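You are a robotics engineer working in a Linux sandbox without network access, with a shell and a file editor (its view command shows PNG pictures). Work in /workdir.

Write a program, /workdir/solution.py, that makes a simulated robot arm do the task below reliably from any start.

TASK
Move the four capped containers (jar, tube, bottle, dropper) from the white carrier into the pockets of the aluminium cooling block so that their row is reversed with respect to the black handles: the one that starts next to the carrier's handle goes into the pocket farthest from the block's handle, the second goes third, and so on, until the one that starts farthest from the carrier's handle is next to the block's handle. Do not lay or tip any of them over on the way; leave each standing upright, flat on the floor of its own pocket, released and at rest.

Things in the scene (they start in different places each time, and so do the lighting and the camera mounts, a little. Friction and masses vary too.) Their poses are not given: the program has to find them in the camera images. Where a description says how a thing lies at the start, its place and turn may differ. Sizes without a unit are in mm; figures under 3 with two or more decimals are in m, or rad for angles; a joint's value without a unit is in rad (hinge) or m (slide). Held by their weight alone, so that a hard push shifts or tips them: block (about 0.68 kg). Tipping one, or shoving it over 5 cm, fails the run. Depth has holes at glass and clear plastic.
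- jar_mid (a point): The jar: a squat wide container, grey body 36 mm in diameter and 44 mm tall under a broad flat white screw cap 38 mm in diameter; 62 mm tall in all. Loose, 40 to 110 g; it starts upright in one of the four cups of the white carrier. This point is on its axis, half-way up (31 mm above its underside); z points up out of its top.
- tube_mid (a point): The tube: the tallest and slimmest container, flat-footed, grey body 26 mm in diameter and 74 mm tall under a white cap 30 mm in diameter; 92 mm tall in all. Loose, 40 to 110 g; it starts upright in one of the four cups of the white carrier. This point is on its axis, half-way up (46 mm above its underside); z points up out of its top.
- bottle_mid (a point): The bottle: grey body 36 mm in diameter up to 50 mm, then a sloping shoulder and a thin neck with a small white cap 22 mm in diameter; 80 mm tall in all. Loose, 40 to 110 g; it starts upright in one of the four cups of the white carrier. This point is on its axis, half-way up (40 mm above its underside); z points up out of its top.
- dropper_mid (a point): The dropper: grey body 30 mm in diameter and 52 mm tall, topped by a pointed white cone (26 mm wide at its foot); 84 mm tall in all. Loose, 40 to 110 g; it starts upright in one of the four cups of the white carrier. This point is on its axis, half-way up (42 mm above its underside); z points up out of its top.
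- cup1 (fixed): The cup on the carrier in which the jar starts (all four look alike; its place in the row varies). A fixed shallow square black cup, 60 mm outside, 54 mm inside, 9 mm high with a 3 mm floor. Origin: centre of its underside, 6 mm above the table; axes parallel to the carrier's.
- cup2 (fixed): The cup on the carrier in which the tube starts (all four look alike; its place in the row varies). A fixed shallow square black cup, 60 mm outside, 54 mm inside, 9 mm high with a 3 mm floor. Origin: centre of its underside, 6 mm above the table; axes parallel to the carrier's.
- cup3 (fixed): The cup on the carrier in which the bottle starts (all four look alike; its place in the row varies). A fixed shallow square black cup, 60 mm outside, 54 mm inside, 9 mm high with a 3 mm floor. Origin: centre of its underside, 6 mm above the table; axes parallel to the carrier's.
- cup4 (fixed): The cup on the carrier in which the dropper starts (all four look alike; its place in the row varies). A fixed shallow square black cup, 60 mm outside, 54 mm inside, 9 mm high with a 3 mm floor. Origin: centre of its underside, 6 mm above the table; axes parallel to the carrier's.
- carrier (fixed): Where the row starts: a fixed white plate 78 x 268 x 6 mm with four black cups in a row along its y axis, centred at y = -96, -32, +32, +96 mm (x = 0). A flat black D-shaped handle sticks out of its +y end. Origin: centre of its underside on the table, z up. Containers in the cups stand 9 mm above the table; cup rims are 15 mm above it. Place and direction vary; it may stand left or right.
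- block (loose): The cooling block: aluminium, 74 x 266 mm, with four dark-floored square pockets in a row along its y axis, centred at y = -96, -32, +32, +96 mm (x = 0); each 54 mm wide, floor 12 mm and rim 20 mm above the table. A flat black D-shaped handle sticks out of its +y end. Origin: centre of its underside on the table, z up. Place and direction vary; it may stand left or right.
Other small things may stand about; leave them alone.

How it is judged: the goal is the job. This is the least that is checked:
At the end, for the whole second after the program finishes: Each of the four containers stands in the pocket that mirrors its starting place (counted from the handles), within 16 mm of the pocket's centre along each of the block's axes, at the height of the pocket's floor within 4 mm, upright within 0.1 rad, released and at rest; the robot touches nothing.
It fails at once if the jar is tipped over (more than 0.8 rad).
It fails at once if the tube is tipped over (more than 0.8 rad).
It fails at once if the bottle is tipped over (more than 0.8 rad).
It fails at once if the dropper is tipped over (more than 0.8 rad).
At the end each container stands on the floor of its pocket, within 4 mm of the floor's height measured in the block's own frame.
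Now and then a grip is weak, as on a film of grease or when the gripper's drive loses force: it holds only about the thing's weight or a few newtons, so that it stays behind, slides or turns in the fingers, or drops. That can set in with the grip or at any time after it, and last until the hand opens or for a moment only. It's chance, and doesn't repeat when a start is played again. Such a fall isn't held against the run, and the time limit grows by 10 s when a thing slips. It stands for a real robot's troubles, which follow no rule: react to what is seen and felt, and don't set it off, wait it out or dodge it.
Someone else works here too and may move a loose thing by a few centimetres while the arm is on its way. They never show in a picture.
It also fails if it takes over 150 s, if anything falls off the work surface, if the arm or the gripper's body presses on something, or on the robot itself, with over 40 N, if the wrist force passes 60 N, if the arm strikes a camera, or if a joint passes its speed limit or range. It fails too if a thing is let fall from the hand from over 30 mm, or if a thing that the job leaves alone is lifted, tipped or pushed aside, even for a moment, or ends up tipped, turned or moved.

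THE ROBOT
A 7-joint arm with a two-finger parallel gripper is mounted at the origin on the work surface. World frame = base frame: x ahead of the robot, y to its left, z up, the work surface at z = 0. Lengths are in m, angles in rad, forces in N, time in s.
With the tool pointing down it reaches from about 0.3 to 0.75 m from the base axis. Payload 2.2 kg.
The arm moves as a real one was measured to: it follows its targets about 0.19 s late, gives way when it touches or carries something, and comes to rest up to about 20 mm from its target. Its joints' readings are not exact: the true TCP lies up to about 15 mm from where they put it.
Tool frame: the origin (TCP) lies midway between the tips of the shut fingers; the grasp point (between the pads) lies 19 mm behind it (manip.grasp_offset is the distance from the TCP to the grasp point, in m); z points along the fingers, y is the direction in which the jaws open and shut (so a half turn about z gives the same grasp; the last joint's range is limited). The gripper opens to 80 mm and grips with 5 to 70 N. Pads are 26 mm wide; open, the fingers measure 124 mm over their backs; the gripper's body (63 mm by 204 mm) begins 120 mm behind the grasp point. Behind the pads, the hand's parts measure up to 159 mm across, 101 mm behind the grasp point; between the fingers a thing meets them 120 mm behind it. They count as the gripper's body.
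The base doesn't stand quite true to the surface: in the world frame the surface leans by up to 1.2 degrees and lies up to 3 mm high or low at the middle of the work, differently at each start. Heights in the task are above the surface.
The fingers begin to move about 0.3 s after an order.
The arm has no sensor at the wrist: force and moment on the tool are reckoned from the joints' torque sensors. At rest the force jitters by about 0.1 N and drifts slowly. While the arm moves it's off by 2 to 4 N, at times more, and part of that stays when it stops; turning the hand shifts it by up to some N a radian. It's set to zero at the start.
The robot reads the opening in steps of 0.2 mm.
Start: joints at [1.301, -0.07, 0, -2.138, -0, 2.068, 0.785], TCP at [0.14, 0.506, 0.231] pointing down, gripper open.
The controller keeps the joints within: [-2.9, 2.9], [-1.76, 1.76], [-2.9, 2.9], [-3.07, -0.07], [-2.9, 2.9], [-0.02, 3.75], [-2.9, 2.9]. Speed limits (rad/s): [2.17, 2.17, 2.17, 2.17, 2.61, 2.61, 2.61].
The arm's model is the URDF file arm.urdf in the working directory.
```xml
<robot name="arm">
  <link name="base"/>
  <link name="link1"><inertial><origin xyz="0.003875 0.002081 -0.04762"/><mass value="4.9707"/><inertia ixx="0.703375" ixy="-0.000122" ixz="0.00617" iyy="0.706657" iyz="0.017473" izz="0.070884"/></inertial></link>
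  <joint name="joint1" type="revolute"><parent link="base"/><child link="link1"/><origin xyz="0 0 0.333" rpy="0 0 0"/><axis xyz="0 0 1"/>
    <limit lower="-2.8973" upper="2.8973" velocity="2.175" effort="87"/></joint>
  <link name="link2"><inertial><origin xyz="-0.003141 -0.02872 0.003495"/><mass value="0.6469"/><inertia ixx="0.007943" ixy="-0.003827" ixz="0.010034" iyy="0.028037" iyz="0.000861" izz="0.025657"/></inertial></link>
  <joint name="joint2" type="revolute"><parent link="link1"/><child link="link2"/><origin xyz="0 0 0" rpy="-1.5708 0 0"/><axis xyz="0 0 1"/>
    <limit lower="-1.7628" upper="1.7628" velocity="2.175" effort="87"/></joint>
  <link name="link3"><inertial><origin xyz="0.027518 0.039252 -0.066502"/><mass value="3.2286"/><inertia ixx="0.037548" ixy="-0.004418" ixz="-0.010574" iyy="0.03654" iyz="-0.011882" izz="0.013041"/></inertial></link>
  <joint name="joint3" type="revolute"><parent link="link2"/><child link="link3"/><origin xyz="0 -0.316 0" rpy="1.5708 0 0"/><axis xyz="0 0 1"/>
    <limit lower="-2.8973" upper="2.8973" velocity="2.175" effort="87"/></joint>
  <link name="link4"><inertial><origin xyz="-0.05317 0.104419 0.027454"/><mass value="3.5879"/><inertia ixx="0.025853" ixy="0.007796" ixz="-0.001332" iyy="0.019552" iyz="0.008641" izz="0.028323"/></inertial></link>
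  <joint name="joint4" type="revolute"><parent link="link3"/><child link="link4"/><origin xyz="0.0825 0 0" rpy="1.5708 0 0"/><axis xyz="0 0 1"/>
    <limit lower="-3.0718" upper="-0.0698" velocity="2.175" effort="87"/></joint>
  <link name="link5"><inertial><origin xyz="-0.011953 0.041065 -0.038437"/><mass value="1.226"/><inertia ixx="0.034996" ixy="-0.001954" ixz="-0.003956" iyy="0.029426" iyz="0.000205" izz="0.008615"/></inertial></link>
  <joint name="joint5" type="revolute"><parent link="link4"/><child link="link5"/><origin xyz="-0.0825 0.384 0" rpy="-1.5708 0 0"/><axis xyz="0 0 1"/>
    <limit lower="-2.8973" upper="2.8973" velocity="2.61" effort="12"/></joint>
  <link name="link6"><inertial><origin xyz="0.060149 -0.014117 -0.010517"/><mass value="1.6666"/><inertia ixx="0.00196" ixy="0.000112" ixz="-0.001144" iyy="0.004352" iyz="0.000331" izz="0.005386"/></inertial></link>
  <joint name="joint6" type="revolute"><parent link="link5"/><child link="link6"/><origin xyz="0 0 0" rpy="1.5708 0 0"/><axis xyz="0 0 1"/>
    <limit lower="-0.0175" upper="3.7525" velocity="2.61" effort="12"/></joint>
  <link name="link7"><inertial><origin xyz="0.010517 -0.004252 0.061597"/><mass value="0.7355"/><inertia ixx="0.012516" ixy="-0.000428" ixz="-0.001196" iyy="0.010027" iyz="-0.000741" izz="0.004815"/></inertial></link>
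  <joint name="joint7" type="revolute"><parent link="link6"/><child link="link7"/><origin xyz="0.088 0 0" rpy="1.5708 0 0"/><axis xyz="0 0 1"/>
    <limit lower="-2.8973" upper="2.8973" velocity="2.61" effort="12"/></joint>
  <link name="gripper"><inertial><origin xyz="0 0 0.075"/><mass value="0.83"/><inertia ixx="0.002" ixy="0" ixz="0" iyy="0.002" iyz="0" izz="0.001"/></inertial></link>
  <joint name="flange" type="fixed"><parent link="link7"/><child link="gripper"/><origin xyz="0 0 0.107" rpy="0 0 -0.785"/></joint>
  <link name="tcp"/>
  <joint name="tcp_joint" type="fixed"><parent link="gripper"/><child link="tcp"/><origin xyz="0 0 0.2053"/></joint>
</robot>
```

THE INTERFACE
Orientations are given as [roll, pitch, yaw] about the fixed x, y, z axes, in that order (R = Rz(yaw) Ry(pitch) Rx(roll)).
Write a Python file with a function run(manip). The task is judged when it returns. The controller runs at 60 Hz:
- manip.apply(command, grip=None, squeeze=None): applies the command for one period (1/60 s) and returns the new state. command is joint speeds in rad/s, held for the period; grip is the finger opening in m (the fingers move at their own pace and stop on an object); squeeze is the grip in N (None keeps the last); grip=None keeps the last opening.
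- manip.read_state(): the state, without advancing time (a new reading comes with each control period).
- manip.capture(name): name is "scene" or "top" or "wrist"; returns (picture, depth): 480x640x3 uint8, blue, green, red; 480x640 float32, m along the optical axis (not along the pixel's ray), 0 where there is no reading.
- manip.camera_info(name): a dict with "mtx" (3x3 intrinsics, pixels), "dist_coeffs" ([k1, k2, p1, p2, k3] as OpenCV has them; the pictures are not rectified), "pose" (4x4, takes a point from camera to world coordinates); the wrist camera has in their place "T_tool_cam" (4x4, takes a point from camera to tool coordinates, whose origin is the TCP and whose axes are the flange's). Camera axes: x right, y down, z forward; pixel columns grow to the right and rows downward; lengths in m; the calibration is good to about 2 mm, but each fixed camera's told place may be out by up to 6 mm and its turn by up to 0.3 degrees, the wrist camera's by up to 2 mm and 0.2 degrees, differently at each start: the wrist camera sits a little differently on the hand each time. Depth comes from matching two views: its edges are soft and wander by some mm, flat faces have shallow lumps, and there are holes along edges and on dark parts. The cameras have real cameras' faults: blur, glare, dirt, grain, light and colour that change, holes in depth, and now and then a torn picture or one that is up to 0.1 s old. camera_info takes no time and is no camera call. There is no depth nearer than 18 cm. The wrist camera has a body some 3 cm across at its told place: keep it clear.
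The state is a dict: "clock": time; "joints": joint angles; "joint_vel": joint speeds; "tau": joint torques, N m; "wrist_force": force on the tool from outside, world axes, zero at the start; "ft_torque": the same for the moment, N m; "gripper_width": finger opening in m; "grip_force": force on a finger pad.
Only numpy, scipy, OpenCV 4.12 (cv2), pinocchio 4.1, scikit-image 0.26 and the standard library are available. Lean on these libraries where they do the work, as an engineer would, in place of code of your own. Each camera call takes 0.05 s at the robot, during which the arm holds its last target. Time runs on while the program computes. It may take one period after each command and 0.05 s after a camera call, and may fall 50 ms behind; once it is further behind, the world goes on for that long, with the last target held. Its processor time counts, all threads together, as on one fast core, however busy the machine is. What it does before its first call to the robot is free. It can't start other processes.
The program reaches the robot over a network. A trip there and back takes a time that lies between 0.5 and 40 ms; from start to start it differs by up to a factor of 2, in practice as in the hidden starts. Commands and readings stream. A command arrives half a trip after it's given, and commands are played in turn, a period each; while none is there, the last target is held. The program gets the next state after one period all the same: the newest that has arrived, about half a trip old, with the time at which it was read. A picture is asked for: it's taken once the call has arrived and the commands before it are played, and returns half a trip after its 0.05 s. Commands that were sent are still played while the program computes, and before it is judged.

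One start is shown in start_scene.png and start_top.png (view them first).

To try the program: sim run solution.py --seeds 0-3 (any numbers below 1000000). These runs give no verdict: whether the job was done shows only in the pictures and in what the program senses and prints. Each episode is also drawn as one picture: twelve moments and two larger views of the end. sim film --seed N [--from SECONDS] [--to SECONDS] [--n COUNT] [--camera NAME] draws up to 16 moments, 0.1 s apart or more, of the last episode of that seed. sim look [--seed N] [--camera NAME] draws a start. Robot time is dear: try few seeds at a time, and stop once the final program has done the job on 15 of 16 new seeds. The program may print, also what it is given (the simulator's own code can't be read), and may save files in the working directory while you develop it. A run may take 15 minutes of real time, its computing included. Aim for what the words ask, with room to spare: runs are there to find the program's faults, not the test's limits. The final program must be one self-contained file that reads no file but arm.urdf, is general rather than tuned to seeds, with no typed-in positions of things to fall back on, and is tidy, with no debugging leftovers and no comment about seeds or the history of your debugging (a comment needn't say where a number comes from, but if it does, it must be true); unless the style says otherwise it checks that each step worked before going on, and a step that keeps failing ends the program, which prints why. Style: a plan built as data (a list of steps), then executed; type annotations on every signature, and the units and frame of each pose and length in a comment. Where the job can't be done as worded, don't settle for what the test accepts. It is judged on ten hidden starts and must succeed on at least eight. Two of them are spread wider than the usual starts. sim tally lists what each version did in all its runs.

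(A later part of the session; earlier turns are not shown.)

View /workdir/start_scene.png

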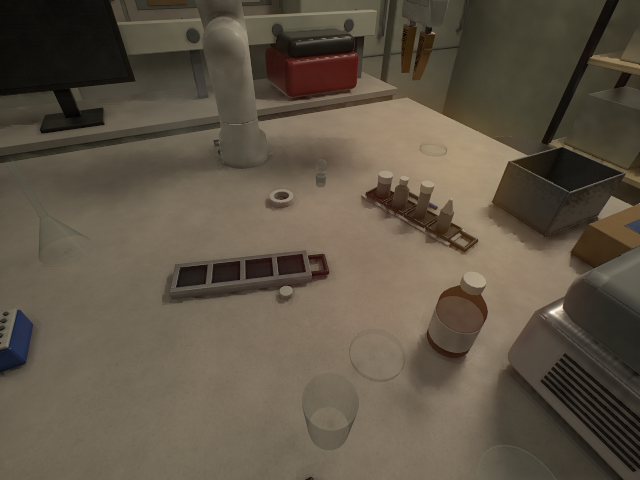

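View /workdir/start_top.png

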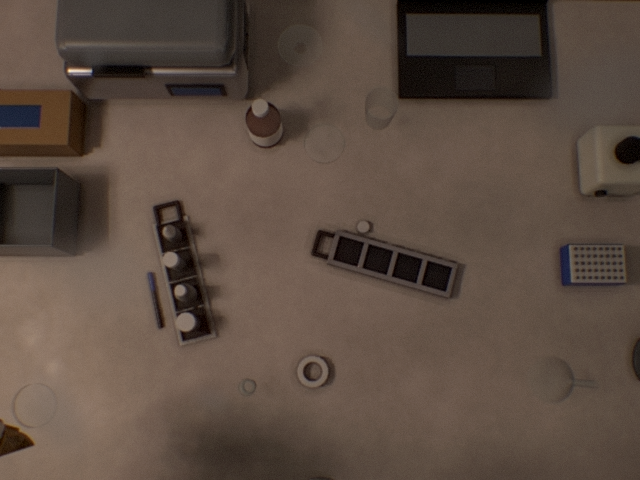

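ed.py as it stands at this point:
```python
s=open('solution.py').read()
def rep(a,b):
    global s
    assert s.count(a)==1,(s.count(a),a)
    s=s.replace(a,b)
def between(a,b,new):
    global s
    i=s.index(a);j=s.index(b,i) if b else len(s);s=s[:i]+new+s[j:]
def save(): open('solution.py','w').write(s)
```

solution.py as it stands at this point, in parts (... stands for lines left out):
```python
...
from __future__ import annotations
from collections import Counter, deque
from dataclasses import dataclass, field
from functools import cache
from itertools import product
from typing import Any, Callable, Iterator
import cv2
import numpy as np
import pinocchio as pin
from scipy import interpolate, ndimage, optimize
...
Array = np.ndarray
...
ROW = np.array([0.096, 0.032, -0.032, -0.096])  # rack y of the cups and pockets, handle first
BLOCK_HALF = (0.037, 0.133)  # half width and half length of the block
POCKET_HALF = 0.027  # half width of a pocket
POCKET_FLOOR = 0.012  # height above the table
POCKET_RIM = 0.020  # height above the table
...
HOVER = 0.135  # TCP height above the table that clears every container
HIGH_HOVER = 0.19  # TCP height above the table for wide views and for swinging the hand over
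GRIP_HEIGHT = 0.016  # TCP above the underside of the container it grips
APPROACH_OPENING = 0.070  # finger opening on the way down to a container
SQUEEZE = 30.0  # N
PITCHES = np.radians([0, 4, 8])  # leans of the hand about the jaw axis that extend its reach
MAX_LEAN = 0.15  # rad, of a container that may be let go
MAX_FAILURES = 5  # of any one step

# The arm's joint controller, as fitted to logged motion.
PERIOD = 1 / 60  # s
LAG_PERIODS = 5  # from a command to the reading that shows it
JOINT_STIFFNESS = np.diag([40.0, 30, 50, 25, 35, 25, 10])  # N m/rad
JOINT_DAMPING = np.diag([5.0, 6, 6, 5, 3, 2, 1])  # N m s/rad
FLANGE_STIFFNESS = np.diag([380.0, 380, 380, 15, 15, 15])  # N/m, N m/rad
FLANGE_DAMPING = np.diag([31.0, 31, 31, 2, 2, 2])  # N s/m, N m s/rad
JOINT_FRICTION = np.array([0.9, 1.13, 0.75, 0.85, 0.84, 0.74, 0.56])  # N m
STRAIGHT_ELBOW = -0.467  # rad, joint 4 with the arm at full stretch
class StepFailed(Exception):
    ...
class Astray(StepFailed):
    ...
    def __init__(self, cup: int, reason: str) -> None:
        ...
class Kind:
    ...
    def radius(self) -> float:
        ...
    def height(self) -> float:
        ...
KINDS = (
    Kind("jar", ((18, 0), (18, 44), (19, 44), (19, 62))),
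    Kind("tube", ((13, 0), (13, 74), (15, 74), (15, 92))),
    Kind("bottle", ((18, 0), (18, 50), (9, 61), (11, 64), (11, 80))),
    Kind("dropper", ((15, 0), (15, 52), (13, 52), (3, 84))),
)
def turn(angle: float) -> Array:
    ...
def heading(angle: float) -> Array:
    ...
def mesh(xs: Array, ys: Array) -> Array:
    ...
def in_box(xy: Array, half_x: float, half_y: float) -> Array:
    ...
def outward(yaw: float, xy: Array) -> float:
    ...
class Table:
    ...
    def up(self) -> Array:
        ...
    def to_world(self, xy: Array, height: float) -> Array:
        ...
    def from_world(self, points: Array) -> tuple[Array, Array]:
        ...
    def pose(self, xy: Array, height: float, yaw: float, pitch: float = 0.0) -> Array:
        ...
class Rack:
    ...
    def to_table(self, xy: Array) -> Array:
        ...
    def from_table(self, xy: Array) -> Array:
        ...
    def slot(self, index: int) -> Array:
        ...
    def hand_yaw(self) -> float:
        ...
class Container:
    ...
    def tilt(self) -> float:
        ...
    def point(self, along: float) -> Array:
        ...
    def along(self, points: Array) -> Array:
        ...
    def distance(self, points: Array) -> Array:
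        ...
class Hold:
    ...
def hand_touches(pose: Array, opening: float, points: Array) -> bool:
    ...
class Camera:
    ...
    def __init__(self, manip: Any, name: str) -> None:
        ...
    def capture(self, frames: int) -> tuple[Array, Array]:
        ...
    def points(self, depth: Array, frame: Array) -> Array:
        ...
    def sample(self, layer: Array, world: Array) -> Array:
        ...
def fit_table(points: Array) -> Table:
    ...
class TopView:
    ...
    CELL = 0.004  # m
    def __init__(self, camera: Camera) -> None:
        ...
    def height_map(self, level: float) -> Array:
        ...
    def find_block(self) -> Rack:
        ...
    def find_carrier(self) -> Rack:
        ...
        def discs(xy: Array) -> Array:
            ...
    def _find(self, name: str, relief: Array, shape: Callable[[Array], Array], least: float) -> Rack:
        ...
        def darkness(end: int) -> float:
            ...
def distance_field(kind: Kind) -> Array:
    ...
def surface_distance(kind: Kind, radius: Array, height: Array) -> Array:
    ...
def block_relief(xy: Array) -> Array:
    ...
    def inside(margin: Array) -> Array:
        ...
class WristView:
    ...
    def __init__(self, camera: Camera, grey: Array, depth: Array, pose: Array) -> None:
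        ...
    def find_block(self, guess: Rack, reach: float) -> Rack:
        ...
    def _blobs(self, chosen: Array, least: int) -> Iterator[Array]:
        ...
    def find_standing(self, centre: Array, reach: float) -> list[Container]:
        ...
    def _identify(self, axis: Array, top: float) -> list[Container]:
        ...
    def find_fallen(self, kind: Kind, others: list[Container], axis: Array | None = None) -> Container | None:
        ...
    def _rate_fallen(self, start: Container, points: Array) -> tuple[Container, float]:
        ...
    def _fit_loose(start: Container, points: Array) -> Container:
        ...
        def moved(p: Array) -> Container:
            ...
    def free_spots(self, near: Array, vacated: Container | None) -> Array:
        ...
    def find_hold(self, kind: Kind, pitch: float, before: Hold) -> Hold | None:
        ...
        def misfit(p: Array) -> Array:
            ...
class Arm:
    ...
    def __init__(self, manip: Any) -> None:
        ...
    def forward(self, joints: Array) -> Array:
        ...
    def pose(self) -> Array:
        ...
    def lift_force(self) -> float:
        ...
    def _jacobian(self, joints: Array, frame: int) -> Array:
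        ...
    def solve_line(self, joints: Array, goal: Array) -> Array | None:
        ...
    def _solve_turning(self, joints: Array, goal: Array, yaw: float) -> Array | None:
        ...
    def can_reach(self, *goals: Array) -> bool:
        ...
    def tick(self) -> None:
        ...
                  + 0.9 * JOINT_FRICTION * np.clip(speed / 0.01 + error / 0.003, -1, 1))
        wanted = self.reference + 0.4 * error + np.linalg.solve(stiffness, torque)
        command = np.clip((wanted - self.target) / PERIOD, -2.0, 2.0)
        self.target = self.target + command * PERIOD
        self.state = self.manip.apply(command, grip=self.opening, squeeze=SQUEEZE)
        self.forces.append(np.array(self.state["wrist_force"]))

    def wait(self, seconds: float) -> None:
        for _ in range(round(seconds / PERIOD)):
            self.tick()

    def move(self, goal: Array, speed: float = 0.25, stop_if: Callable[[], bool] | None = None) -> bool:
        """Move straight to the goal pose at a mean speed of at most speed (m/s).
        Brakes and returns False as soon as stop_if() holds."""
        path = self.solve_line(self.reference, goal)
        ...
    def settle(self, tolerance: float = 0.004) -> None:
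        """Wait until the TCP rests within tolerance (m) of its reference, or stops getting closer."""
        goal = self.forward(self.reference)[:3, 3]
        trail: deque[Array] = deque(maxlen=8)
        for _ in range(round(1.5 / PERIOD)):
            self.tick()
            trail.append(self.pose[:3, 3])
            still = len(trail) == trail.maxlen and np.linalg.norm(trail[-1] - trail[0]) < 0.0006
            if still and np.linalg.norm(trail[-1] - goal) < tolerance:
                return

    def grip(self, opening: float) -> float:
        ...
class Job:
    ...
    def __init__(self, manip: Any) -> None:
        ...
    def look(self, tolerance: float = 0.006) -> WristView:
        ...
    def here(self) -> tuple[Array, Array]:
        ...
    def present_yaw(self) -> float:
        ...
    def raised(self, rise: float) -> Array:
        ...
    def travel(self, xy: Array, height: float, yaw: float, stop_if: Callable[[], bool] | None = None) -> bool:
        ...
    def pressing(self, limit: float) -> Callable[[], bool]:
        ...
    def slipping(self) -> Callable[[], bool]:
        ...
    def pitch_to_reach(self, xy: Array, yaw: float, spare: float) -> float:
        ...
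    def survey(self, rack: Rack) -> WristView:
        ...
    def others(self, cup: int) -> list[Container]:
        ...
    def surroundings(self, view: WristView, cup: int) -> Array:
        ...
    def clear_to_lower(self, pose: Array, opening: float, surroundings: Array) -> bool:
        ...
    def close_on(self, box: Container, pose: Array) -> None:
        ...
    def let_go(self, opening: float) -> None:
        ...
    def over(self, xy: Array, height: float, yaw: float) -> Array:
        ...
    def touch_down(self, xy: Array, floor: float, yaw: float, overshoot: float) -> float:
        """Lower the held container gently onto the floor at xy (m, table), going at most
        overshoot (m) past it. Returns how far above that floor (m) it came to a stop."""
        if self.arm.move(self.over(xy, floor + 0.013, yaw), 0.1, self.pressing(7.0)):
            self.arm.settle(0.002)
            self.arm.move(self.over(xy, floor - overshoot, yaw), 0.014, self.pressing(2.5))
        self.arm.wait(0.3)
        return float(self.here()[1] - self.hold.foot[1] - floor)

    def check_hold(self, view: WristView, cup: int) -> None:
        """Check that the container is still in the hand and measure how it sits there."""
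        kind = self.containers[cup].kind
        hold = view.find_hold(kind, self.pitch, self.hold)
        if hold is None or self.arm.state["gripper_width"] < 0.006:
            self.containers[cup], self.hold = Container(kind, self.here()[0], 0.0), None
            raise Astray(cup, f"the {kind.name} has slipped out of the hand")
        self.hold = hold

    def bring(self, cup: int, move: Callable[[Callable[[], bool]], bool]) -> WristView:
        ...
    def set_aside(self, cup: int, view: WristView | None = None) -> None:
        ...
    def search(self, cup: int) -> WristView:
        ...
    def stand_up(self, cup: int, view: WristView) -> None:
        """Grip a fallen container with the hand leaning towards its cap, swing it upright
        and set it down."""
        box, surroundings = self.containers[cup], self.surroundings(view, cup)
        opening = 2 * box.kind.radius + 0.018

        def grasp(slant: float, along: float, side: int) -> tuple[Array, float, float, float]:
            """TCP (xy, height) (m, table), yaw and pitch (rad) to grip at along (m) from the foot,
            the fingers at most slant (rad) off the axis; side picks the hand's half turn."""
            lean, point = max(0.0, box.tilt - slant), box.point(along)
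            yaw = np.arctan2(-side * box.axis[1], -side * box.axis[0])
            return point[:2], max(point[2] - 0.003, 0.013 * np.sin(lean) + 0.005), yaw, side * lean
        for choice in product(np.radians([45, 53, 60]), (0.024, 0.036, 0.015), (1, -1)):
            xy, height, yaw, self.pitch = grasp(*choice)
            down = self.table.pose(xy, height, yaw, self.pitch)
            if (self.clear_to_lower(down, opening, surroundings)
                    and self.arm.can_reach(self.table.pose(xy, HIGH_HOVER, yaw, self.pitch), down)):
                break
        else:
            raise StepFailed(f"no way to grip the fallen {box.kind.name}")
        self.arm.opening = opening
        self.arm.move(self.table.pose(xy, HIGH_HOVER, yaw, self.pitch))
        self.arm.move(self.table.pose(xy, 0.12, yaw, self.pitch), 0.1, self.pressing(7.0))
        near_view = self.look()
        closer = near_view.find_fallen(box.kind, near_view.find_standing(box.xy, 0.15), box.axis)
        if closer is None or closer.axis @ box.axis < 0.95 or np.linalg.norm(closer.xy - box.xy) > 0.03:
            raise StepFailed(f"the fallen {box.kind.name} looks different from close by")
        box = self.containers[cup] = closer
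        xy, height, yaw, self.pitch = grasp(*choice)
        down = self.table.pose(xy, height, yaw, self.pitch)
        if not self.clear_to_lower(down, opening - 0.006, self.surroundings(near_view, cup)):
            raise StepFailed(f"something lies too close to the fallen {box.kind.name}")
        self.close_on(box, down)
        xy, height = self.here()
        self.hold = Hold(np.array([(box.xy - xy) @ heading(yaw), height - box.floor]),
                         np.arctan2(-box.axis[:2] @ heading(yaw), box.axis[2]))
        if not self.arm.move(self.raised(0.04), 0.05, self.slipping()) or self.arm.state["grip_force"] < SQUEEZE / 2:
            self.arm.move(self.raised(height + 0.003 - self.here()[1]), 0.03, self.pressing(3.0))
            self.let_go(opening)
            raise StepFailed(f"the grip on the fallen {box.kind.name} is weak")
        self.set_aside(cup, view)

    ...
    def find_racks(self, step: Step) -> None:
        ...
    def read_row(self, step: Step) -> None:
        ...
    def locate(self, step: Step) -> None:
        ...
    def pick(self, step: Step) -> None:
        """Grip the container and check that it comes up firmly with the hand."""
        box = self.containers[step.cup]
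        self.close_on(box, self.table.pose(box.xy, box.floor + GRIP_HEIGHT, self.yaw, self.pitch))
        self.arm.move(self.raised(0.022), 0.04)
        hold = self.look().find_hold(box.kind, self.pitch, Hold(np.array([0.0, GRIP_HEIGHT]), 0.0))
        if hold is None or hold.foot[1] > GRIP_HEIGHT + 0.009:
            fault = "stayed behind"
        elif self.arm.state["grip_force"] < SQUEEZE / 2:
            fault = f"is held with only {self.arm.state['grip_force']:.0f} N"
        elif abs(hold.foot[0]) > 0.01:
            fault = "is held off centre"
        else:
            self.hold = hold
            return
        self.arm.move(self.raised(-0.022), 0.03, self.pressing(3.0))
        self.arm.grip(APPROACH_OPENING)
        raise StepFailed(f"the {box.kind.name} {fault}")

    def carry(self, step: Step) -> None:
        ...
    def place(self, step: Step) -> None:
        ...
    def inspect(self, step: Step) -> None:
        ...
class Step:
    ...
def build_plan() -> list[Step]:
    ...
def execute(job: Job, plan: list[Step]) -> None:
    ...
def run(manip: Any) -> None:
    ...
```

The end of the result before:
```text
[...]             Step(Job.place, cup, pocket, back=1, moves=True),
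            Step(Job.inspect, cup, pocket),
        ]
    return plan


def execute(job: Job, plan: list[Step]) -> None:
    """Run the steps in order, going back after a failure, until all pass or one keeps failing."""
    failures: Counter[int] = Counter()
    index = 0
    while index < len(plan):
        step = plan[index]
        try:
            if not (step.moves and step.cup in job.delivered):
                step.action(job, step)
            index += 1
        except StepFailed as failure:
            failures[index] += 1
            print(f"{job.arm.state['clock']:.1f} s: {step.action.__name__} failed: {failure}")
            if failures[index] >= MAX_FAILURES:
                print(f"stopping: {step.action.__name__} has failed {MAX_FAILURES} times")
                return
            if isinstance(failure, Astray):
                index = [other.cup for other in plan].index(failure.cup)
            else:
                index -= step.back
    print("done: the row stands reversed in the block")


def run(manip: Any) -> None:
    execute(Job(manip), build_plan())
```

```bash
cd /workdir; python3 - <<'E'
from ed import *
rep("self.raised(-0.022), 0.03, self.pressing(3.0))","self.raised(-0.022), 0.03, self.pressing(8.0))")
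rep("self.here()[1]), 0.03, self.pressing(3.0))","self.here()[1]), 0.03, self.pressing(8.0))")
between("        if self.arm.move(self.over(xy, floor + 0.013","    def check_hold",'''        self.arm.move(self.over(xy, floor + 0.013, yaw), 0.1, self.pressing(7.0))
        self.arm.settle(0.002)
        for _ in range(2):  # an early touch may be noise in the force, so it is tried again
            self.arm.move(self.over(xy, floor - overshoot, yaw), 0.014, self.pressing(2.5))
            self.arm.wait(0.3)
            gap = float(self.here()[1] - self.hold.foot[1] - floor)
            if gap < 0.003:
                break
        return gap

''')
rep("# The arm's joint controller, as fitted to logged motion.","# A model of the arm's joint controller that matches its logged motion.")
rep('''    def wait(self, seconds: float) -> None:
''','''    def wait(self, seconds: float) -> None:
        """Hold the reference for this long."""
''')
rep("or stops getting closer.","for 1.5 s at most.")
save()
E
sed -n 1,690p solution.py; awk 'length>120' solution.py
```

```bash
cd /workdir; sim run solution.py --seeds 100-107
```

```text
"""Move four containers from the carrier into the cooling block, reversing their row.

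The top camera finds the two racks and their handles. Everything that needs millimetres is
measured with the wrist camera's depth just before it is used, so that the errors of the
joint readings cancel.

Units are m, rad, s and N throughout. Frames:
  world  the robot's base frame, as the joint readings give it
  table  (xy, height): world x and y of a point's foot on the work surface, and its height
         along the surface's normal
  rack   origin at a rack's centre on the table, +y along the row towards the handle
  grasp  origin at the TCP, y along the jaws' travel, z straight down: the tool frame less its pitch
A pose is a 4x4 matrix that takes tool coordinates to world coordinates.
"""
from __future__ import annotations

from collections import Counter, deque
from dataclasses import dataclass, field
from functools import cache
from itertools import product
from typing import Any, Callable, Iterator

import cv2
import numpy as np
import pinocchio as pin
from scipy import interpolate, ndimage, optimize

cv2.setNumThreads(1)
Array = np.ndarray

# The racks (m).
ROW = np.array([0.096, 0.032, -0.032, -0.096])  # rack y of the cups and pockets, handle first
BLOCK_HALF = (0.037, 0.133)  # half width and half length of the block
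POCKET_HALF = 0.027  # half width of a pocket
POCKET_FLOOR = 0.012  # height above the table
POCKET_RIM = 0.020  # height above the table

# The handling (m unless marked).
HOVER = 0.135  # TCP height above the table that clears every container
HIGH_HOVER = 0.19  # TCP height above the table for wide views and for swinging the hand over
GRIP_HEIGHT = 0.016  # TCP above the underside of the container it grips
APPROACH_OPENING = 0.070  # finger opening on the way down to a container
SQUEEZE = 30.0  # N
PITCHES = np.radians([0, 4, 8])  # leans of the hand about the jaw axis that extend its reach
MAX_LEAN = 0.15  # rad, of a container that may be let go
MAX_FAILURES = 5  # of any one step

# A model of the arm's joint controller that matches its logged motion.
PERIOD = 1 / 60  # s
LAG_PERIODS = 5  # from a command to the reading that shows it
JOINT_STIFFNESS = np.diag([40.0, 30, 50, 25, 35, 25, 10])  # N m/rad
JOINT_DAMPING = np.diag([5.0, 6, 6, 5, 3, 2, 1])  # N m s/rad
FLANGE_STIFFNESS = np.diag([380.0, 380, 380, 15, 15, 15])  # N/m, N m/rad
FLANGE_DAMPING = np.diag([31.0, 31, 31, 2, 2, 2])  # N s/m, N m s/rad
JOINT_FRICTION = np.array([0.9, 1.13, 0.75, 0.85, 0.84, 0.74, 0.56])  # N m
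STRAIGHT_ELBOW = -0.467  # rad, joint 4 with the arm at full stretch


class StepFailed(Exception):
    """A step's check did not pass; the message says why."""


class Astray(StepFailed):
    """The container from this cup is neither in the hand nor in its pocket."""

    def __init__(self, cup: int, reason: str) -> None:
        super().__init__(reason)
        self.cup = cup


# ---------------------------------------------------------------- geometry

@dataclass(frozen=True)
class Kind:
    """A container's shape. outline: (radius, height above its underside) corners, mm."""
    name: str
    outline: tuple[tuple[int, int], ...]

    @property
    def radius(self) -> float:
        """Of the body, m."""
        return self.outline[0][0] / 1000

    @property
    def height(self) -> float:
        """From underside to top, m."""
        return self.outline[-1][1] / 1000


KINDS = (
    Kind("jar", ((18, 0), (18, 44), (19, 44), (19, 62))),
    Kind("tube", ((13, 0), (13, 74), (15, 74), (15, 92))),
    Kind("bottle", ((18, 0), (18, 50), (9, 61), (11, 64), (11, 80))),
    Kind("dropper", ((15, 0), (15, 52), (13, 52), (3, 84))),
)


def turn(angle: float) -> Array:
    """2x2 rotation by angle (rad)."""
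    return np.array([[np.cos(angle), -np.sin(angle)], [np.sin(angle), np.cos(angle)]])


def heading(angle: float) -> Array:
    """Unit xy vector at angle (rad) from +x."""
    return np.array([np.cos(angle), np.sin(angle)])


def mesh(xs: Array, ys: Array) -> Array:
    """All (x, y) pairs, shaped (len(xs), len(ys), 2)."""
    return np.stack(np.meshgrid(xs, ys, indexing="ij"), axis=-1)


def in_box(xy: Array, half_x: float, half_y: float) -> Array:
    """Which points (m) lie in the centred rectangle with these half sides (m)."""
    return (abs(xy[..., 0]) < half_x) & (abs(xy[..., 1]) < half_y)


def outward(yaw: float, xy: Array) -> float:
    """Of yaw and its reverse (rad, world), the one that points away from the base at xy (m)."""
    radial = np.arctan2(xy[1], xy[0])
    return radial + (yaw - radial + np.pi / 2) % np.pi - np.pi / 2


@dataclass
class Table:
    """The work surface: world z (m) = plane . (x, y, 1)."""
    plane: Array

    @property
    def up(self) -> Array:
        """Unit normal, world axes."""
        normal = np.array([-self.plane[0], -self.plane[1], 1.0])
        return normal / np.linalg.norm(normal)

    def to_world(self, xy: Array, height: float) -> Array:
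        """Table coordinates to world points, m."""
        z = xy @ self.plane[:2] + self.plane[2]
        return np.concatenate([xy, np.asarray(z)[..., None]], axis=-1) + height * self.up

    def from_world(self, points: Array) -> tuple[Array, Array]:
        """World points to table coordinates (xy, height), m."""
        height = (points[..., 2] - points[..., :2] @ self.plane[:2] - self.plane[2]) * self.up[2]
        return points[..., :2] - height[..., None] * self.up[:2], height

    def pose(self, xy: Array, height: float, yaw: float, pitch: float = 0.0) -> Array:
        """Pose with the TCP at (xy, height) (m, table), tool x at yaw (rad, world) and the
        fingers pointing down, then swung towards tool x by pitch (rad)."""
        side = np.cross(-self.up, [*heading(yaw), 0.0])
        side /= np.linalg.norm(side)
        pose = np.eye(4)
        pose[:3, :3] = np.c_[np.cross(side, -self.up), side, -self.up] @ pin.rpy.rpyToMatrix(0, pitch, 0)
        pose[:3, 3] = self.to_world(xy, height)
        return pose


@dataclass
class Rack:
    """The carrier or the block. centre: m, table; angle: rad, rack x from world x."""
    centre: Array
    angle: float

    def to_table(self, xy: Array) -> Array:
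        """Rack xy to table xy, m."""
        return self.centre + xy @ turn(self.angle).T

    def from_table(self, xy: Array) -> Array:
        """Table xy to rack xy, m."""
        return (xy - self.centre) @ turn(self.angle)

    def slot(self, index: int) -> Array:
        """Centre of a cup or pocket, counted from the handle; m, table."""
        return self.to_table(np.array([0.0, ROW[index]]))

    @property
    def hand_yaw(self) -> float:
        """Tool yaw (rad, world) that opens the jaws across the row, clear of the neighbours."""
        return outward(self.angle + np.pi / 2, self.centre)


@dataclass
class Container:
    """xy, floor: its underside's centre, m, table; axis: unit vector to its top, table axes."""
    kind: Kind
    xy: Array
    floor: float
    axis: Array = field(default_factory=lambda: np.array([0.0, 0.0, 1.0]))

    @property
    def tilt(self) -> float:
        """From upright, rad."""
        return float(np.arccos(np.clip(self.axis[2], -1, 1)))

    def point(self, along: float) -> Array:
        """(x, y, height) of the axis at along (m) from the underside; m, table."""
        return np.r_[self.xy, self.floor] + along * self.axis

    def along(self, points: Array) -> Array:
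        """How far up the axis (m) the points (x, y, height; m, table) lie."""
        return (points - self.point(0)) @ self.axis

    def distance(self, points: Array) -> Array:
        """Signed distance (m) from the surface to the points (x, y, height; m, table)."""
        radius = np.linalg.norm(np.cross(points - self.point(0), self.axis), axis=1)
        return surface_distance(self.kind, radius, self.along(points))


@dataclass
class Hold:
    """A container in the fingers. foot: (x, z) of its underside's centre, m, grasp frame;
    lean: rad, of its axis about grasp y (positive with the foot towards +x)."""
    foot: Array
    lean: float


def hand_touches(pose: Array, opening: float, points: Array) -> bool:
    """Whether any world points (m) lie inside the hand at this pose and opening (m)."""
    x, y, z = ((points - pose[:3, 3]) @ pose[:3, :3]).T
    fingers = (abs(x) < 0.018) & (abs(y) < opening / 2 + 0.01 - 0.22 * z) & (z < 0.004) & (z > -0.115)
    body = (x > -0.05) & (x < 0.05) & (abs(y) < 0.11) & (z <= -0.115) & (z > -0.35)
    camera = (x > 0) & (x < 0.105) & (abs(y) < 0.05) & (z < -0.16) & (z > -0.23)
    return np.count_nonzero(fingers | body | camera) > 2


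# ---------------------------------------------------------------- perception

class Camera:
    """One camera's calibration and its pixels' rays."""

    def __init__(self, manip: Any, name: str) -> None:
        self.manip, self.name = manip, name
        info = manip.camera_info(name)
        self.matrix, self.distortion = info["mtx"], info["dist_coeffs"]
        self.mount = info["T_tool_cam" if name == "wrist" else "pose"]  # m, camera to tool or world
        pixels = mesh(np.arange(640.0), np.arange(480.0)).transpose(1, 0, 2).reshape(-1, 1, 2)
        flat = cv2.undistortPoints(pixels, self.matrix, self.distortion).reshape(480, 640, 2)
        self.rays = np.dstack([flat, np.ones((480, 640))]).astype(np.float32)

    def capture(self, frames: int) -> tuple[Array, Array]:
        """Grey picture and depth (m, 0 where unread), each the mean of several frames."""
        pictures, depths = zip(*(self.manip.capture(self.name) for _ in range(frames)))
        grey = np.mean([cv2.cvtColor(p, cv2.COLOR_BGR2GRAY) for p in pictures], axis=0)
        depth = np.sum(depths, axis=0) / np.maximum(np.count_nonzero(depths, axis=0), 1)
        return grey.astype(np.float32), depth.astype(np.float32)

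    def points(self, depth: Array, frame: Array) -> Array:
        """Each pixel's point (m) in the frame that the 4x4 `frame` takes the camera to."""
        frame = frame.astype(np.float32)
        return (self.rays * depth[..., None]) @ frame[:3, :3].T + frame[:3, 3]

    def sample(self, layer: Array, world: Array) -> Array:
        """A fixed camera's image layer at a grid of world points (m)."""
        local = (world.reshape(-1, 3) - self.mount[:3, 3]) @ self.mount[:3, :3]
        pixels = cv2.projectPoints(local, np.zeros(3), np.zeros(3), self.matrix, self.distortion)[0]
        pixels = pixels.reshape(*world.shape[:2], 2).astype(np.float32)
        return cv2.remap(layer.astype(np.float32), pixels, None, cv2.INTER_LINEAR,
                         borderMode=cv2.BORDER_REPLICATE)


def fit_table(points: Array) -> Table:
    """The work surface among world points (m)."""
    near = (abs(points[:, 2]) < 0.045) & (np.hypot(points[:, 0], points[:, 1]) < 0.95)
    points = points[near & (points[:, 0] > 0.05)].astype(float)
    if len(points) < 200:
        raise StepFailed("the work surface is not in view")
    design = np.c_[points[:, :2], np.ones(len(points))]
    plane = np.array([0.0, 0.0, np.percentile(points[:, 2], 40)])
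    for band in (0.010, 0.007, 0.005, 0.004, 0.003, 0.003):
        on = abs(design @ plane - points[:, 2]) < band
        plane = np.linalg.lstsq(design[on], points[on, 2], rcond=None)[0]
    return Table(plane)


class TopView:
    """The whole workspace from the top camera."""
    CELL = 0.004  # m

    def __init__(self, camera: Camera) -> None:
        self.camera = camera
        self.grey, depth = camera.capture(3)
        points, read = camera.points(depth, camera.mount), depth > 0
        self.table = fit_table(points[read][::25])
        xy, height = self.table.from_world(points)
        self.height_image = np.where(read, height, 0.0)  # m above the table, by pixel
        self.xy, self.height = xy[read], height[read]  # m, table
        self.grid = mesh(np.arange(0.1, 0.92, self.CELL), np.arange(-0.62, 0.62, self.CELL))

    def height_map(self, level: float) -> Array:
        """Heights (m) over the grid, free of parallax for things at level (m above the table)."""
        return self.camera.sample(self.height_image, self.table.to_world(self.grid, level))

    def find_block(self) -> Rack:
        """The block shows as a low slab."""
        return self._find("block", np.clip(self.height_map(0.016) / 0.016, 0, 2.5),
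                          lambda xy: in_box(xy, *BLOCK_HALF), 0.6)

    def find_carrier(self) -> Rack:
        """The carrier shows as four tall things in a row."""
        def discs(xy: Array) -> Array:
            return np.hypot(xy[..., 0], abs(xy[..., 1, None] - ROW).min(axis=-1)) < 0.016
        return self._find("carrier", np.clip((self.height_map(0.06) - 0.02) / 0.03, 0, 1), discs, 0.25)

    def _find(self, name: str, relief: Array, shape: Callable[[Array], Array], least: float) -> Rack:
        """Match a shape, given in rack xy (m), to the relief; the darker end has the handle."""
        span = np.arange(-40, 41) * self.CELL
        best, rack = least, None
        for angle in np.radians(np.arange(0, 180, 3)):
            xy = mesh(span, span) @ turn(angle)
            template, window = shape(xy).astype(np.float32), in_box(xy, 0.055, 0.15).astype(np.float32)
            score = 2 * cv2.filter2D(relief, -1, template) - cv2.filter2D(relief ** 2, -1, window)
            cell = np.unravel_index(score.argmax(), score.shape)
            if score[cell] / template.sum() > best:
                best, rack = score[cell] / template.sum(), Rack(self.grid[cell], angle)
        if rack is None:
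            raise StepFailed(f"the {name} is not in the top view")
        handle = mesh(np.arange(-0.028, 0.029, 0.002), np.arange(0.142, 0.178, 0.002))
        surround = mesh(np.arange(-0.06, 0.061, 0.004), np.arange(0.14, 0.21, 0.004))

        def darkness(end: int) -> float:
            inner, outer = (self.camera.sample(self.grey, self.table.to_world(rack.to_table(end * xy), 0.012))
                            for xy in (handle, surround))
            return 1 - inner.mean() / np.percentile(outer, 70)
        contrast = darkness(1) - darkness(-1)
        if abs(contrast) < 0.08:
            raise StepFailed(f"cannot tell which end of the {name} has the handle")
        return rack if contrast > 0 else Rack(rack.centre, rack.angle + np.pi)


@cache
def distance_field(kind: Kind) -> Array:
    """Signed distance (m) to a container's surface over (height + 40 mm, radius), 0.5 mm cells."""
    corners = np.array([(0, 0), *kind.outline, (0, kind.outline[-1][1])]) * 2 + (0, 80)
    solid = cv2.fillPoly(np.zeros((360, 160), np.uint8), [corners.astype(np.int32)], 1)
    return (ndimage.distance_transform_edt(1 - solid) - ndimage.distance_transform_edt(solid)) / 2000


def surface_distance(kind: Kind, radius: Array, height: Array) -> Array:
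    """Distance (m) to the surface, of points at radius and height (m) in the container's frame."""
    return ndimage.map_coordinates(distance_field(kind), [height * 2000 + 80, radius * 2000],
< truncated lines 339-428 >
...)
        xy, height = self.xy[near], self.height[near]
        best, found = 0.0016, []
        for kind in KINDS:
            if not -0.008 < top - kind.height < 0.026:
                continue
            fit = optimize.least_squares(  # a flat top alone leaves xy free, so its middle counts too
                lambda p: np.r_[surface_distance(kind, np.linalg.norm(xy - p[:2], axis=1), height - p[2]),
                                np.tile(p[:2] - axis, len(xy) // 15)],
                [*axis, top - kind.height], loss="soft_l1", f_scale=0.0007, x_scale=0.001, max_nfev=25)
            misfit = np.minimum(abs(fit.fun[:len(xy)]), 0.005).mean()
            if misfit < best:
                best, found = misfit, [Container(kind, fit.x[:2], fit.x[2])]
        return found

    def find_fallen(self, kind: Kind, others: list[Container], axis: Array | None = None) -> Container | None:
        """A container of this kind at any tilt, or near a known axis, apart from the others."""
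        chosen = (self.height > POCKET_RIM + 0.003) & (self.height < 0.128)
        for other in others:
            chosen &= other.distance(self.points) > 0.007
        best, found = 0.0013, None
        for blob in self._blobs(chosen, 50):
            points = self.points[blob]
            if not 0.025 < np.ptp(points, axis=0).max() < kind.height + 0.025:
                continue
            middle = points.mean(axis=0)
            length = np.linalg.svd(points - middle, full_matrices=False)[2][0]
            flat = np.r_[length[:2] / np.linalg.norm(length[:2]), 0.0]
            for guess in [flat, -flat, np.array([0.0, 0.0, 1.0])] if axis is None else [axis]:
                span = np.percentile((points - middle) @ guess, [1, 99])
                start = span[1] - kind.height if guess[2] > 0.7 else span[0]
                foot = middle + start * guess - (0, 0, 0.8 * kind.radius * np.linalg.norm(guess[:2]))
                box, misfit = self._rate_fallen(Container(kind, foot[:2], foot[2], guess), points)
                if misfit < best:
                    best, found = misfit, box
        return found

    def _rate_fallen(self, start: Container, points: Array) -> tuple[Container, float]:
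        """The container fitted to the points (m, table) and its misfit (m), which is worse
        when its cap is not the lighter end."""
        box = self._fit_loose(start, points)
        near = np.flatnonzero((np.linalg.norm(self.xy - box.xy, axis=1) < 0.1) & (self.height > 0.008))
        skin = near[abs(box.distance(self.points[near])) < 0.003]
        if len(skin) < 50:
            return box, np.inf
        box = self._fit_loose(box, self.points[skin])
        along, grey = box.along(self.points[skin]), self.grey[skin] + 1
        sunken = min(box.floor, box.point(box.kind.height / 2)[2] - 0.008) < -0.004
        if sunken or np.ptp(along) < (0.75 if box.tilt > 0.8 else 0.3) * box.kind.height:
            return box, np.inf
        cap, base = grey[along > along.max() - 0.015], grey[along < along.min() + 0.015]
        whiteness = np.clip(np.log(np.median(cap) / np.median(base)), -0.2, 0.2)
        return box, np.minimum(abs(box.distance(points)), 0.005).mean() + 0.0015 * (0.2 - whiteness)

    @staticmethod
    def _fit_loose(start: Container, points: Array) -> Container:
        """The container moved and turned onto the points (x, y, height; m, table)."""
        points = points[::1 + len(points) // 300]
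        half = start.kind.height / 2

        def moved(p: Array) -> Container:
            axis = start.axis + p[3:] / half
            axis /= np.linalg.norm(axis)
            foot = start.point(half) + p[:3] - half * axis
            return Container(start.kind, foot[:2], foot[2], axis)
        fit = optimize.least_squares(lambda p: np.r_[moved(p).distance(points), 0.02 * p], np.zeros(6),
                                     loss="soft_l1", f_scale=0.001, x_scale=0.003, max_nfev=25)
        return moved(fit.x)

    def free_spots(self, near: Array, vacated: Container | None) -> Array:
        """Places (m, table) with bare table 50 mm all round, the closest to near (m, table) first.
        The ground under `vacated` counts as bare."""
        cell, half = 0.008, 40
        cells = np.round((self.xy - near) / cell).astype(int) + half
        within = np.all((cells >= 0) & (cells <= 2 * half), axis=1)
        grid = near + mesh(*[np.arange(-half, half + 1) * cell] * 2)
        bare = np.zeros(grid.shape[:2], bool)
        bare[tuple(cells[within].T)] = True
        taken = within & (abs(self.height) > 0.005)
        if vacated is not None:
            under = np.c_[grid.reshape(-1, 2), np.full(bare.size, vacated.kind.radius)]
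            bare |= vacated.distance(under).reshape(bare.shape) < 0.012
            taken &= vacated.distance(self.points) > 0.006
        bare[tuple(cells[taken].T)] = False
        roomy = ndimage.distance_transform_edt(np.pad(bare, 1))[1:-1, 1:-1] * cell > 0.05
        spots = grid[::3, ::3][roomy[::3, ::3]]
        spots = spots[abs(np.linalg.norm(spots, axis=1) - 0.55) < 0.15]
        return spots[np.argsort(np.linalg.norm(spots - near, axis=1))]

    def find_hold(self, kind: Kind, pitch: float, before: Hold) -> Hold | None:
        """How the container sits in a hand pitched by pitch (rad); None if the hand is empty.

        Reads the image column that runs between the fingers, from back to front. There the
        container is too close to have a depth, except for the lower part of its near wall."""
        frame = np.eye(4)
        frame[:3, :3] = pin.rpy.rpyToMatrix(0, pitch, 0)
        frame = frame @ self.camera.mount
        tcp = self.camera.matrix @ np.linalg.solve(self.camera.mount, [0, 0, 0, 1.0])[:3]
        column, tcp_row = round(tcp[0] / tcp[2]), 479 - round(tcp[1] / tcp[2])
        strip = np.ma.masked_equal(self.depth[::-1, column - 5:column + 6], 0)
        depth = np.where(strip.count(axis=1) > 4, np.ma.median(strip, axis=1).filled(0), 0)
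        rays, eye = (self.camera.rays[::-1, column] @ frame[:3, :3].T)[:, ::2], frame[::2, 3]
        seen = eye + rays * depth[:, None]  # (x, z), m, grasp frame
        bearing = np.arctan2(rays[:, 0], rays[:, 1])

        inside = tcp_row - 8
        if depth[inside] > 0.215:
            return None
        rows = inside + np.flatnonzero(depth[inside:])
        if len(rows) < 30:
            raise StepFailed("the wrist camera gives no depth ahead of the fingers")
        level = np.flatnonzero(depth[rows[4:]] - depth[rows[:-4]] < 0.001)  # the wall ends before these
        rows = rows[:level[level > 3].min(initial=90) + 3]
        background = depth[rows].max()
        wall_depth = (np.median(seen[rows[:5], 0]) - eye[0]) / np.minimum(rays[rows, 0], -1e-3)
        front = rows[np.argmax(depth[rows] > (np.minimum(wall_depth, background) + background) / 2 - 0.001)]
        wall = seen[rows[rows < front - 6][::3]]
        behind = np.flatnonzero(depth[:inside] > 0.215)
        rear = behind[-1] if len(behind) and self.tcp_height > 0.115 else None  # lower down, neighbours hide it
        corners = np.array([(side * r, -h) for r, h in kind.outline for side in (1, -1)]) / 1000

        def misfit(p: Array) -> Array:
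            outline = p[:2] + corners @ turn(p[2]) - eye
            edges = np.arctan2(outline[:, 0], outline[:, 1])
            radius, down = turn(p[2]) @ (wall - p[:2]).T
            return np.r_[(edges.max() - bearing[front]) / 0.003,
                         [] if rear is None else (edges.min() - bearing[rear]) / 0.005,
                         surface_distance(kind, abs(radius), np.maximum(-down, kind.radius)) / 0.001,
                         (p - [*before.foot, before.lean]) / (0.006, 0.03, 0.1)]
        fits = [optimize.least_squares(misfit, [before.foot[0], hang, before.lean], loss="soft_l1",
                                       x_scale=[0.003, 0.003, 0.05], max_nfev=20)
                for hang in (before.foot[1], kind.height - 0.025)]
        fit = min(fits, key=lambda f: f.cost)
        return Hold(fit.x[:2], fit.x[2])


# ---------------------------------------------------------------- motion

class Arm:
    """Straight tool moves, tracked by offsetting the joint targets against lag and friction."""

    def __init__(self, manip: Any) -> None:
        self.manip = manip
        self.model = pin.buildModelFromUrdf("arm.urdf")
        self.data = self.model.createData()
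        self.tcp, self.flange = self.model.getFrameId("tcp"), self.model.getFrameId("gripper")
        self.state = manip.read_state()
        self.reference = np.array(self.state["joints"])  # rad, where the joints should be
        self.target = self.reference.copy()  # rad, what the controller has been told
        self.history = deque([self.reference] * (LAG_PERIODS + 1), maxlen=LAG_PERIODS + 1)
        self.load = np.zeros(7)  # N m, the steady torque error learned so far
        self.forces = deque([np.array(self.state["wrist_force"])], maxlen=5)  # N, world
        self.opening = 0.08  # m, as ordered

    def forward(self, joints: Array) -> Array:
        """The pose at these joint angles (rad)."""
        pin.framesForwardKinematics(self.model, self.data, joints)
        return self.data.oMf[self.tcp].homogeneous.copy()

    @property
    def pose(self) -> Array:
        """The pose that the joint readings give."""
        return self.forward(np.array(self.state["joints"]))

    @property
    def lift_force(self) -> float:
        """Smoothed upward force on the tool, N, world z."""
        return float(np.mean(self.forces, axis=0)[2])

    def _jacobian(self, joints: Array, frame: int) -> Array:
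        return pin.computeFrameJacobian(self.model, self.data, joints, frame, pin.LOCAL_WORLD_ALIGNED)

    def solve_line(self, joints: Array, goal: Array) -> Array | None:
        """Joint angles (rad) along a straight line to the goal pose; None if out of reach.
        The hand turns about the vertical the short way, or else the long way round."""
        jaws, goal_jaws = self.forward(joints)[:2, 1], goal[:2, 1]
        yaw = np.angle(complex(*goal_jaws) / complex(*jaws))
        path = self._solve_turning(joints, goal, yaw)
        if path is None and abs(yaw) > 0.8:
            path = self._solve_turning(joints, goal, yaw - np.sign(yaw) * 2 * np.pi)
        return path

    def _solve_turning(self, joints: Array, goal: Array, yaw: float) -> Array | None:
        """As solve_line, with the hand turning by yaw (rad) about world z."""
        knots = 16
        start = self.forward(joints)
        swing = pin.log3((pin.rpy.rpyToMatrix(0, 0, yaw) @ start[:3, :3]).T @ goal[:3, :3])
        relax = min(1.0, np.linalg.norm(goal[:3, 3] - start[:3, 3]) / 0.3) * 2 / knots
        path = [joints]
        for share in np.linspace(0, 1, knots + 1)[1:]:
            place = start[:3, 3] + share * (goal[:3, 3] - start[:3, 3])
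            attitude = pin.rpy.rpyToMatrix(0, 0, share * yaw) @ start[:3, :3] @ pin.exp3(share * swing)
            joints = joints * (1 - relax * np.array([0, 0, 1, 0, 1, 0, 0]))  # keeps the elbow up
            for _ in range(8):
                now = self.forward(joints)
                error = np.r_[place - now[:3, 3], pin.log3(attitude @ now[:3, :3].T)]
                if np.linalg.norm(error) < 2e-5:
                    break
                jacobian = self._jacobian(joints, self.tcp)
                joints = joints + jacobian.T @ np.linalg.solve(jacobian @ jacobian.T + 1e-5 * np.eye(6), error)
            margin = np.minimum(joints - self.model.lowerPositionLimit, self.model.upperPositionLimit - joints)
            wrist_height = self.data.oMi[6].translation[2]
            if (np.linalg.norm(error) > 1e-3 or margin.min() < 0.05 or wrist_height < 0.13
                    or joints[3] > STRAIGHT_ELBOW - 0.25 or abs(joints - path[-1]).max() > 0.6):
                return None
            path.append(joints)
        return np.array(path)

    def can_reach(self, *goals: Array) -> bool:
        """Whether straight moves can visit these poses in turn."""
        joints = self.reference
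        for goal in goals:
            path = self.solve_line(joints, goal)
            if path is None:
                return False
            joints = path[-1]
        return True

    def tick(self) -> None:
        """Send one period's command."""
        speed = (self.reference - self.history[-1]) / PERIOD
        change = (speed - (self.history[-1] - self.history[-2]) / PERIOD) / PERIOD
        self.history.append(self.reference)
        error = self.history[0] - self.state["joints"]
        jacobian = self._jacobian(self.reference, self.flange)
        stiffness = JOINT_STIFFNESS + jacobian.T @ FLANGE_STIFFNESS @ jacobian
        damping = JOINT_DAMPING + jacobian.T @ FLANGE_DAMPING @ jacobian
        inertia = pin.crba(self.model, self.data, self.reference)
        self.load = np.clip(self.load + PERIOD * stiffness @ np.clip(error, -0.01, 0.01), -2.5, 2.5)
        torque = (inertia @ change + damping @ speed + self.load
                  + 0.9 * JOINT_FRICTION * np.clip(speed / 0.01 + error / 0.003, -1, 1))
        wanted = self.reference + 0.4 * error + np.linalg.solve(stiffness, torque)
        command = np.clip((wanted - self.target) / PERIOD, -2.0, 2.0)
        self.target = self.target + command * PERIOD
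        self.state = self.manip.apply(command, grip=self.opening, squeeze=SQUEEZE)
        self.forces.append(np.array(self.state["wrist_force"]))

    def wait(self, seconds: float) -> None:
        """Hold the reference for this long."""
        for _ in range(round(seconds / PERIOD)):
            self.tick()

    def move(self, goal: Array, speed: float = 0.25, stop_if: Callable[[], bool] | None = None) -> bool:
        """Move straight to the goal pose at a mean speed of at most speed (m/s).
        Brakes and returns False as soon as stop_if() holds."""
        path = self.solve_line(self.reference, goal)
        if path is None:
            raise StepFailed(f"cannot reach {goal[:3, 3].round(3)}")
        length = np.linalg.norm(goal[:3, 3] - self.forward(self.reference)[:3, 3])
        sweep = abs(np.diff(path, axis=0)).max() * (len(path) - 1)
        duration = max(0.3, length / speed, 2.4 * np.sqrt(length), sweep / 0.75)
        spline = interpolate.CubicSpline(np.linspace(0, 1, len(path)), path)
        braking = PERIOD / np.clip(length / duration * 1.2, 0.05, 0.35)
        phase, rate, stopped = 0.0, 1.0, False
        while phase < 1 and rate > 0:
            stopped = stopped or (stop_if is not None and stop_if())
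            rate -= braking * stopped
            phase = min(1.0, phase + max(rate, 0) * PERIOD / duration)
            self.reference = spline(phase ** 3 * (10 - 15 * phase + 6 * phase ** 2))
            self.tick()
        return not stopped

    def settle(self, tolerance: float = 0.004) -> None:
            if self.clear_to_lower(self.over(spot, 0.0, yaw), opening, surroundings) and self.arm.can_reach(above, down):
```

```text
seed 100: ran (65.6 s, 1.75 s of it while the program computed)
  peaks (forces smoothed over 0.04 s; joint_speed as a share of its limit): {'wrist_N': 4.9, 'joint_speed': 0.54}
  printed:
    row from the handle: dropper, tube, jar, bottle
    dropper stands in pocket 4, off centre and floor by [-0.7  0.6 -0.7] mm
    tube stands in pocket 3, off centre and floor by [ 0.7 -1.6 -0.1] mm
    jar stands in pocket 2, off centre and floor by [-2.3 -0.3 -0.3] mm
    bottle stands in pocket 1, off centre and floor by [-1.2  0.5 -0.2] mm
    done: the row stands reversed in the block
seed 101: ran (79.09 s, 1.72 s of it while the program computed)
  peaks (forces smoothed over 0.04 s; joint_speed as a share of its limit): {'wrist_N': 4.05, 'joint_speed': 0.54}
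  printed:
    row from the handle: jar, bottle, tube, dropper
    jar stands in pocket 4, off centre and floor by [ 1.4 -0.8 -0.8] mm
    bottle stands in pocket 3, off centre and floor by [ 0.5 -0.3 -0.9] mm
    tube stands in pocket 2, off centre and floor by [ 1.5  1.5 -0.8] mm
    62.3 s: pick failed: the dropper is held with only 1 N
    dropper stands in pocket 1, off centre and floor by [ 1.8 -0.8 -1.2] mm
    done: the row stands reversed in the block
seed 102: ran (69.46 s, 1.84 s of it while the program computed)
  peaks (forces smoothed over 0.04 s; joint_speed as a share of its limit): {'wrist_N': 4.61, 'joint_speed': 0.54}
  printed:
    row from the handle: bottle, dropper, tube, jar
    bottle stands in pocket 4, off centre and floor by [ 0.2 -1.4 -0.3] mm
    dropper stands in pocket 3, off centre and floor by [ 0.5 -1.3 -0.9] mm
    tube stands in pocket 2, off centre and floor by [ 1.6  0.2 -0.2] mm
    jar stands in pocket 1, off centre and floor by [-0.5 -0.9 -0.4] mm
    done: the row stands reversed in the block
seed 103: ran (63.61 s, 1.73 s of it while the program computed)
  peaks (forces smoothed over 0.04 s; joint_speed as a share of its limit): {'wrist_N': 4.72, 'joint_speed': 0.45}
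  printed:
    row from the handle: bottle, tube, dropper, jar
    bottle stands in pocket 4, off centre and floor by [-1.5 -1.8 -0.4] mm
    tube stands in pocket 3, off centre and floor by [-0.8 -2.2 -0.2] mm
    dropper stands in pocket 2, off centre and floor by [-2.  -1.2 -1.1] mm
    jar stands in pocket 1, off centre and floor by [-2.5 -0.9 -0.4] mm
    done: the row stands reversed in the block
seed 104: ran (66.23 s, 1.74 s of it while the program computed)
  peaks (forces smoothed over 0.04 s; joint_speed as a share of its limit): {'wrist_N': 4.95, 'joint_speed': 0.49}
  printed:
    row from the handle: dropper, bottle, jar, tube
    dropper stands in pocket 4, off centre and floor by [ 0.9  0.2 -1.3] mm
    bottle stands in pocket 3, off centre and floor by [ 0.4  1.7 -0.3] mm
    jar stands in pocket 2, off centre and floor by [ 0.   2.8 -0.6] mm
    tube stands in pocket 1, off centre and floor by [ 0.3  0.3 -0.4] mm
    done: the row stands reversed in the block
seed 105: ran (68.16 s, 1.78 s of it while the program computed)
  peaks (forces smoothed over 0.04 s; joint_speed as a share of its limit): {'wrist_N': 4.98, 'joint_speed': 0.54}
  printed:
    row from the handle: tube, bottle, jar, dropper
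    tube stands in pocket 4, off centre and floor by [-0.7  0.3 -0.4] mm
    bottle stands in pocket 3, off centre and floor by [-1.3 -0.  -0.5] mm
    jar stands in pocket 2, off centre and floor by [-1.3 -0.8 -0.5] mm
    dropper stands in pocket 1, off centre and floor by [-1.2  0.  -1.5] mm
    done: the row stands reversed in the block
seed 106: ran (66.11 s, 1.74 s of it while the program computed)
  peaks (forces smoothed over 0.04 s; joint_speed as a share of its limit): {'wrist_N': 4.33, 'joint_speed': 0.56}
  printed:
    row from the handle: bottle, dropper, jar, tube
    bottle stands in pocket 4, off centre and floor by [ 1.1  1.  -0.5] mm
    24.1 s: pick failed: the dropper is held with only 15 N
    dropper stands in pocket 3, off centre and floor by [ 1.3  1.3 -1.3] mm
    jar stands in pocket 2, off centre and floor by [ 0.8  2.2 -0.4] mm
    tube stands in pocket 1, off centre and floor by [ 0.3  0.1 -0.3] mm
    done: the row stands reversed in the block
seed 107: ran (68.03 s, 1.77 s of it while the program computed)
  peaks (forces smoothed over 0.04 s; joint_speed as a share of its limit): {'wrist_N': 5.2, 'joint_speed': 0.43}
  printed:
    row from the handle: jar, tube, dropper, bottle
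    jar stands in pocket 4, off centre and floor by [-1.6  0.  -0.7] mm
    tube stands in pocket 3, off centre and floor by [-0.5 -2.  -0.7] mm
    dropper stands in pocket 2, off centre and floor by [-1.8 -1.4 -2.4] mm
    bottle stands in pocket 1, off centre and floor by [-2.  -0.2 -0.9] mm
    done: the row stands reversed in the block
seed 100 drawn, picture: /workdir/pics/film_46_100.png
seed 101 drawn, picture: /workdir/pics/film_46_101.png
seed 102 drawn, picture: /workdir/pics/film_46_102.png
seed 103 drawn, picture: /workdir/pics/film_46_103.png
seed 104 drawn, picture: /workdir/pics/film_46_104.png
seed 105 drawn, picture: /workdir/pics/film_46_105.png
seed 106 drawn, picture: /workdir/pics/film_46_106.png
seed 107 drawn, picture: /workdir/pics/film_46_107.png
8 run
```

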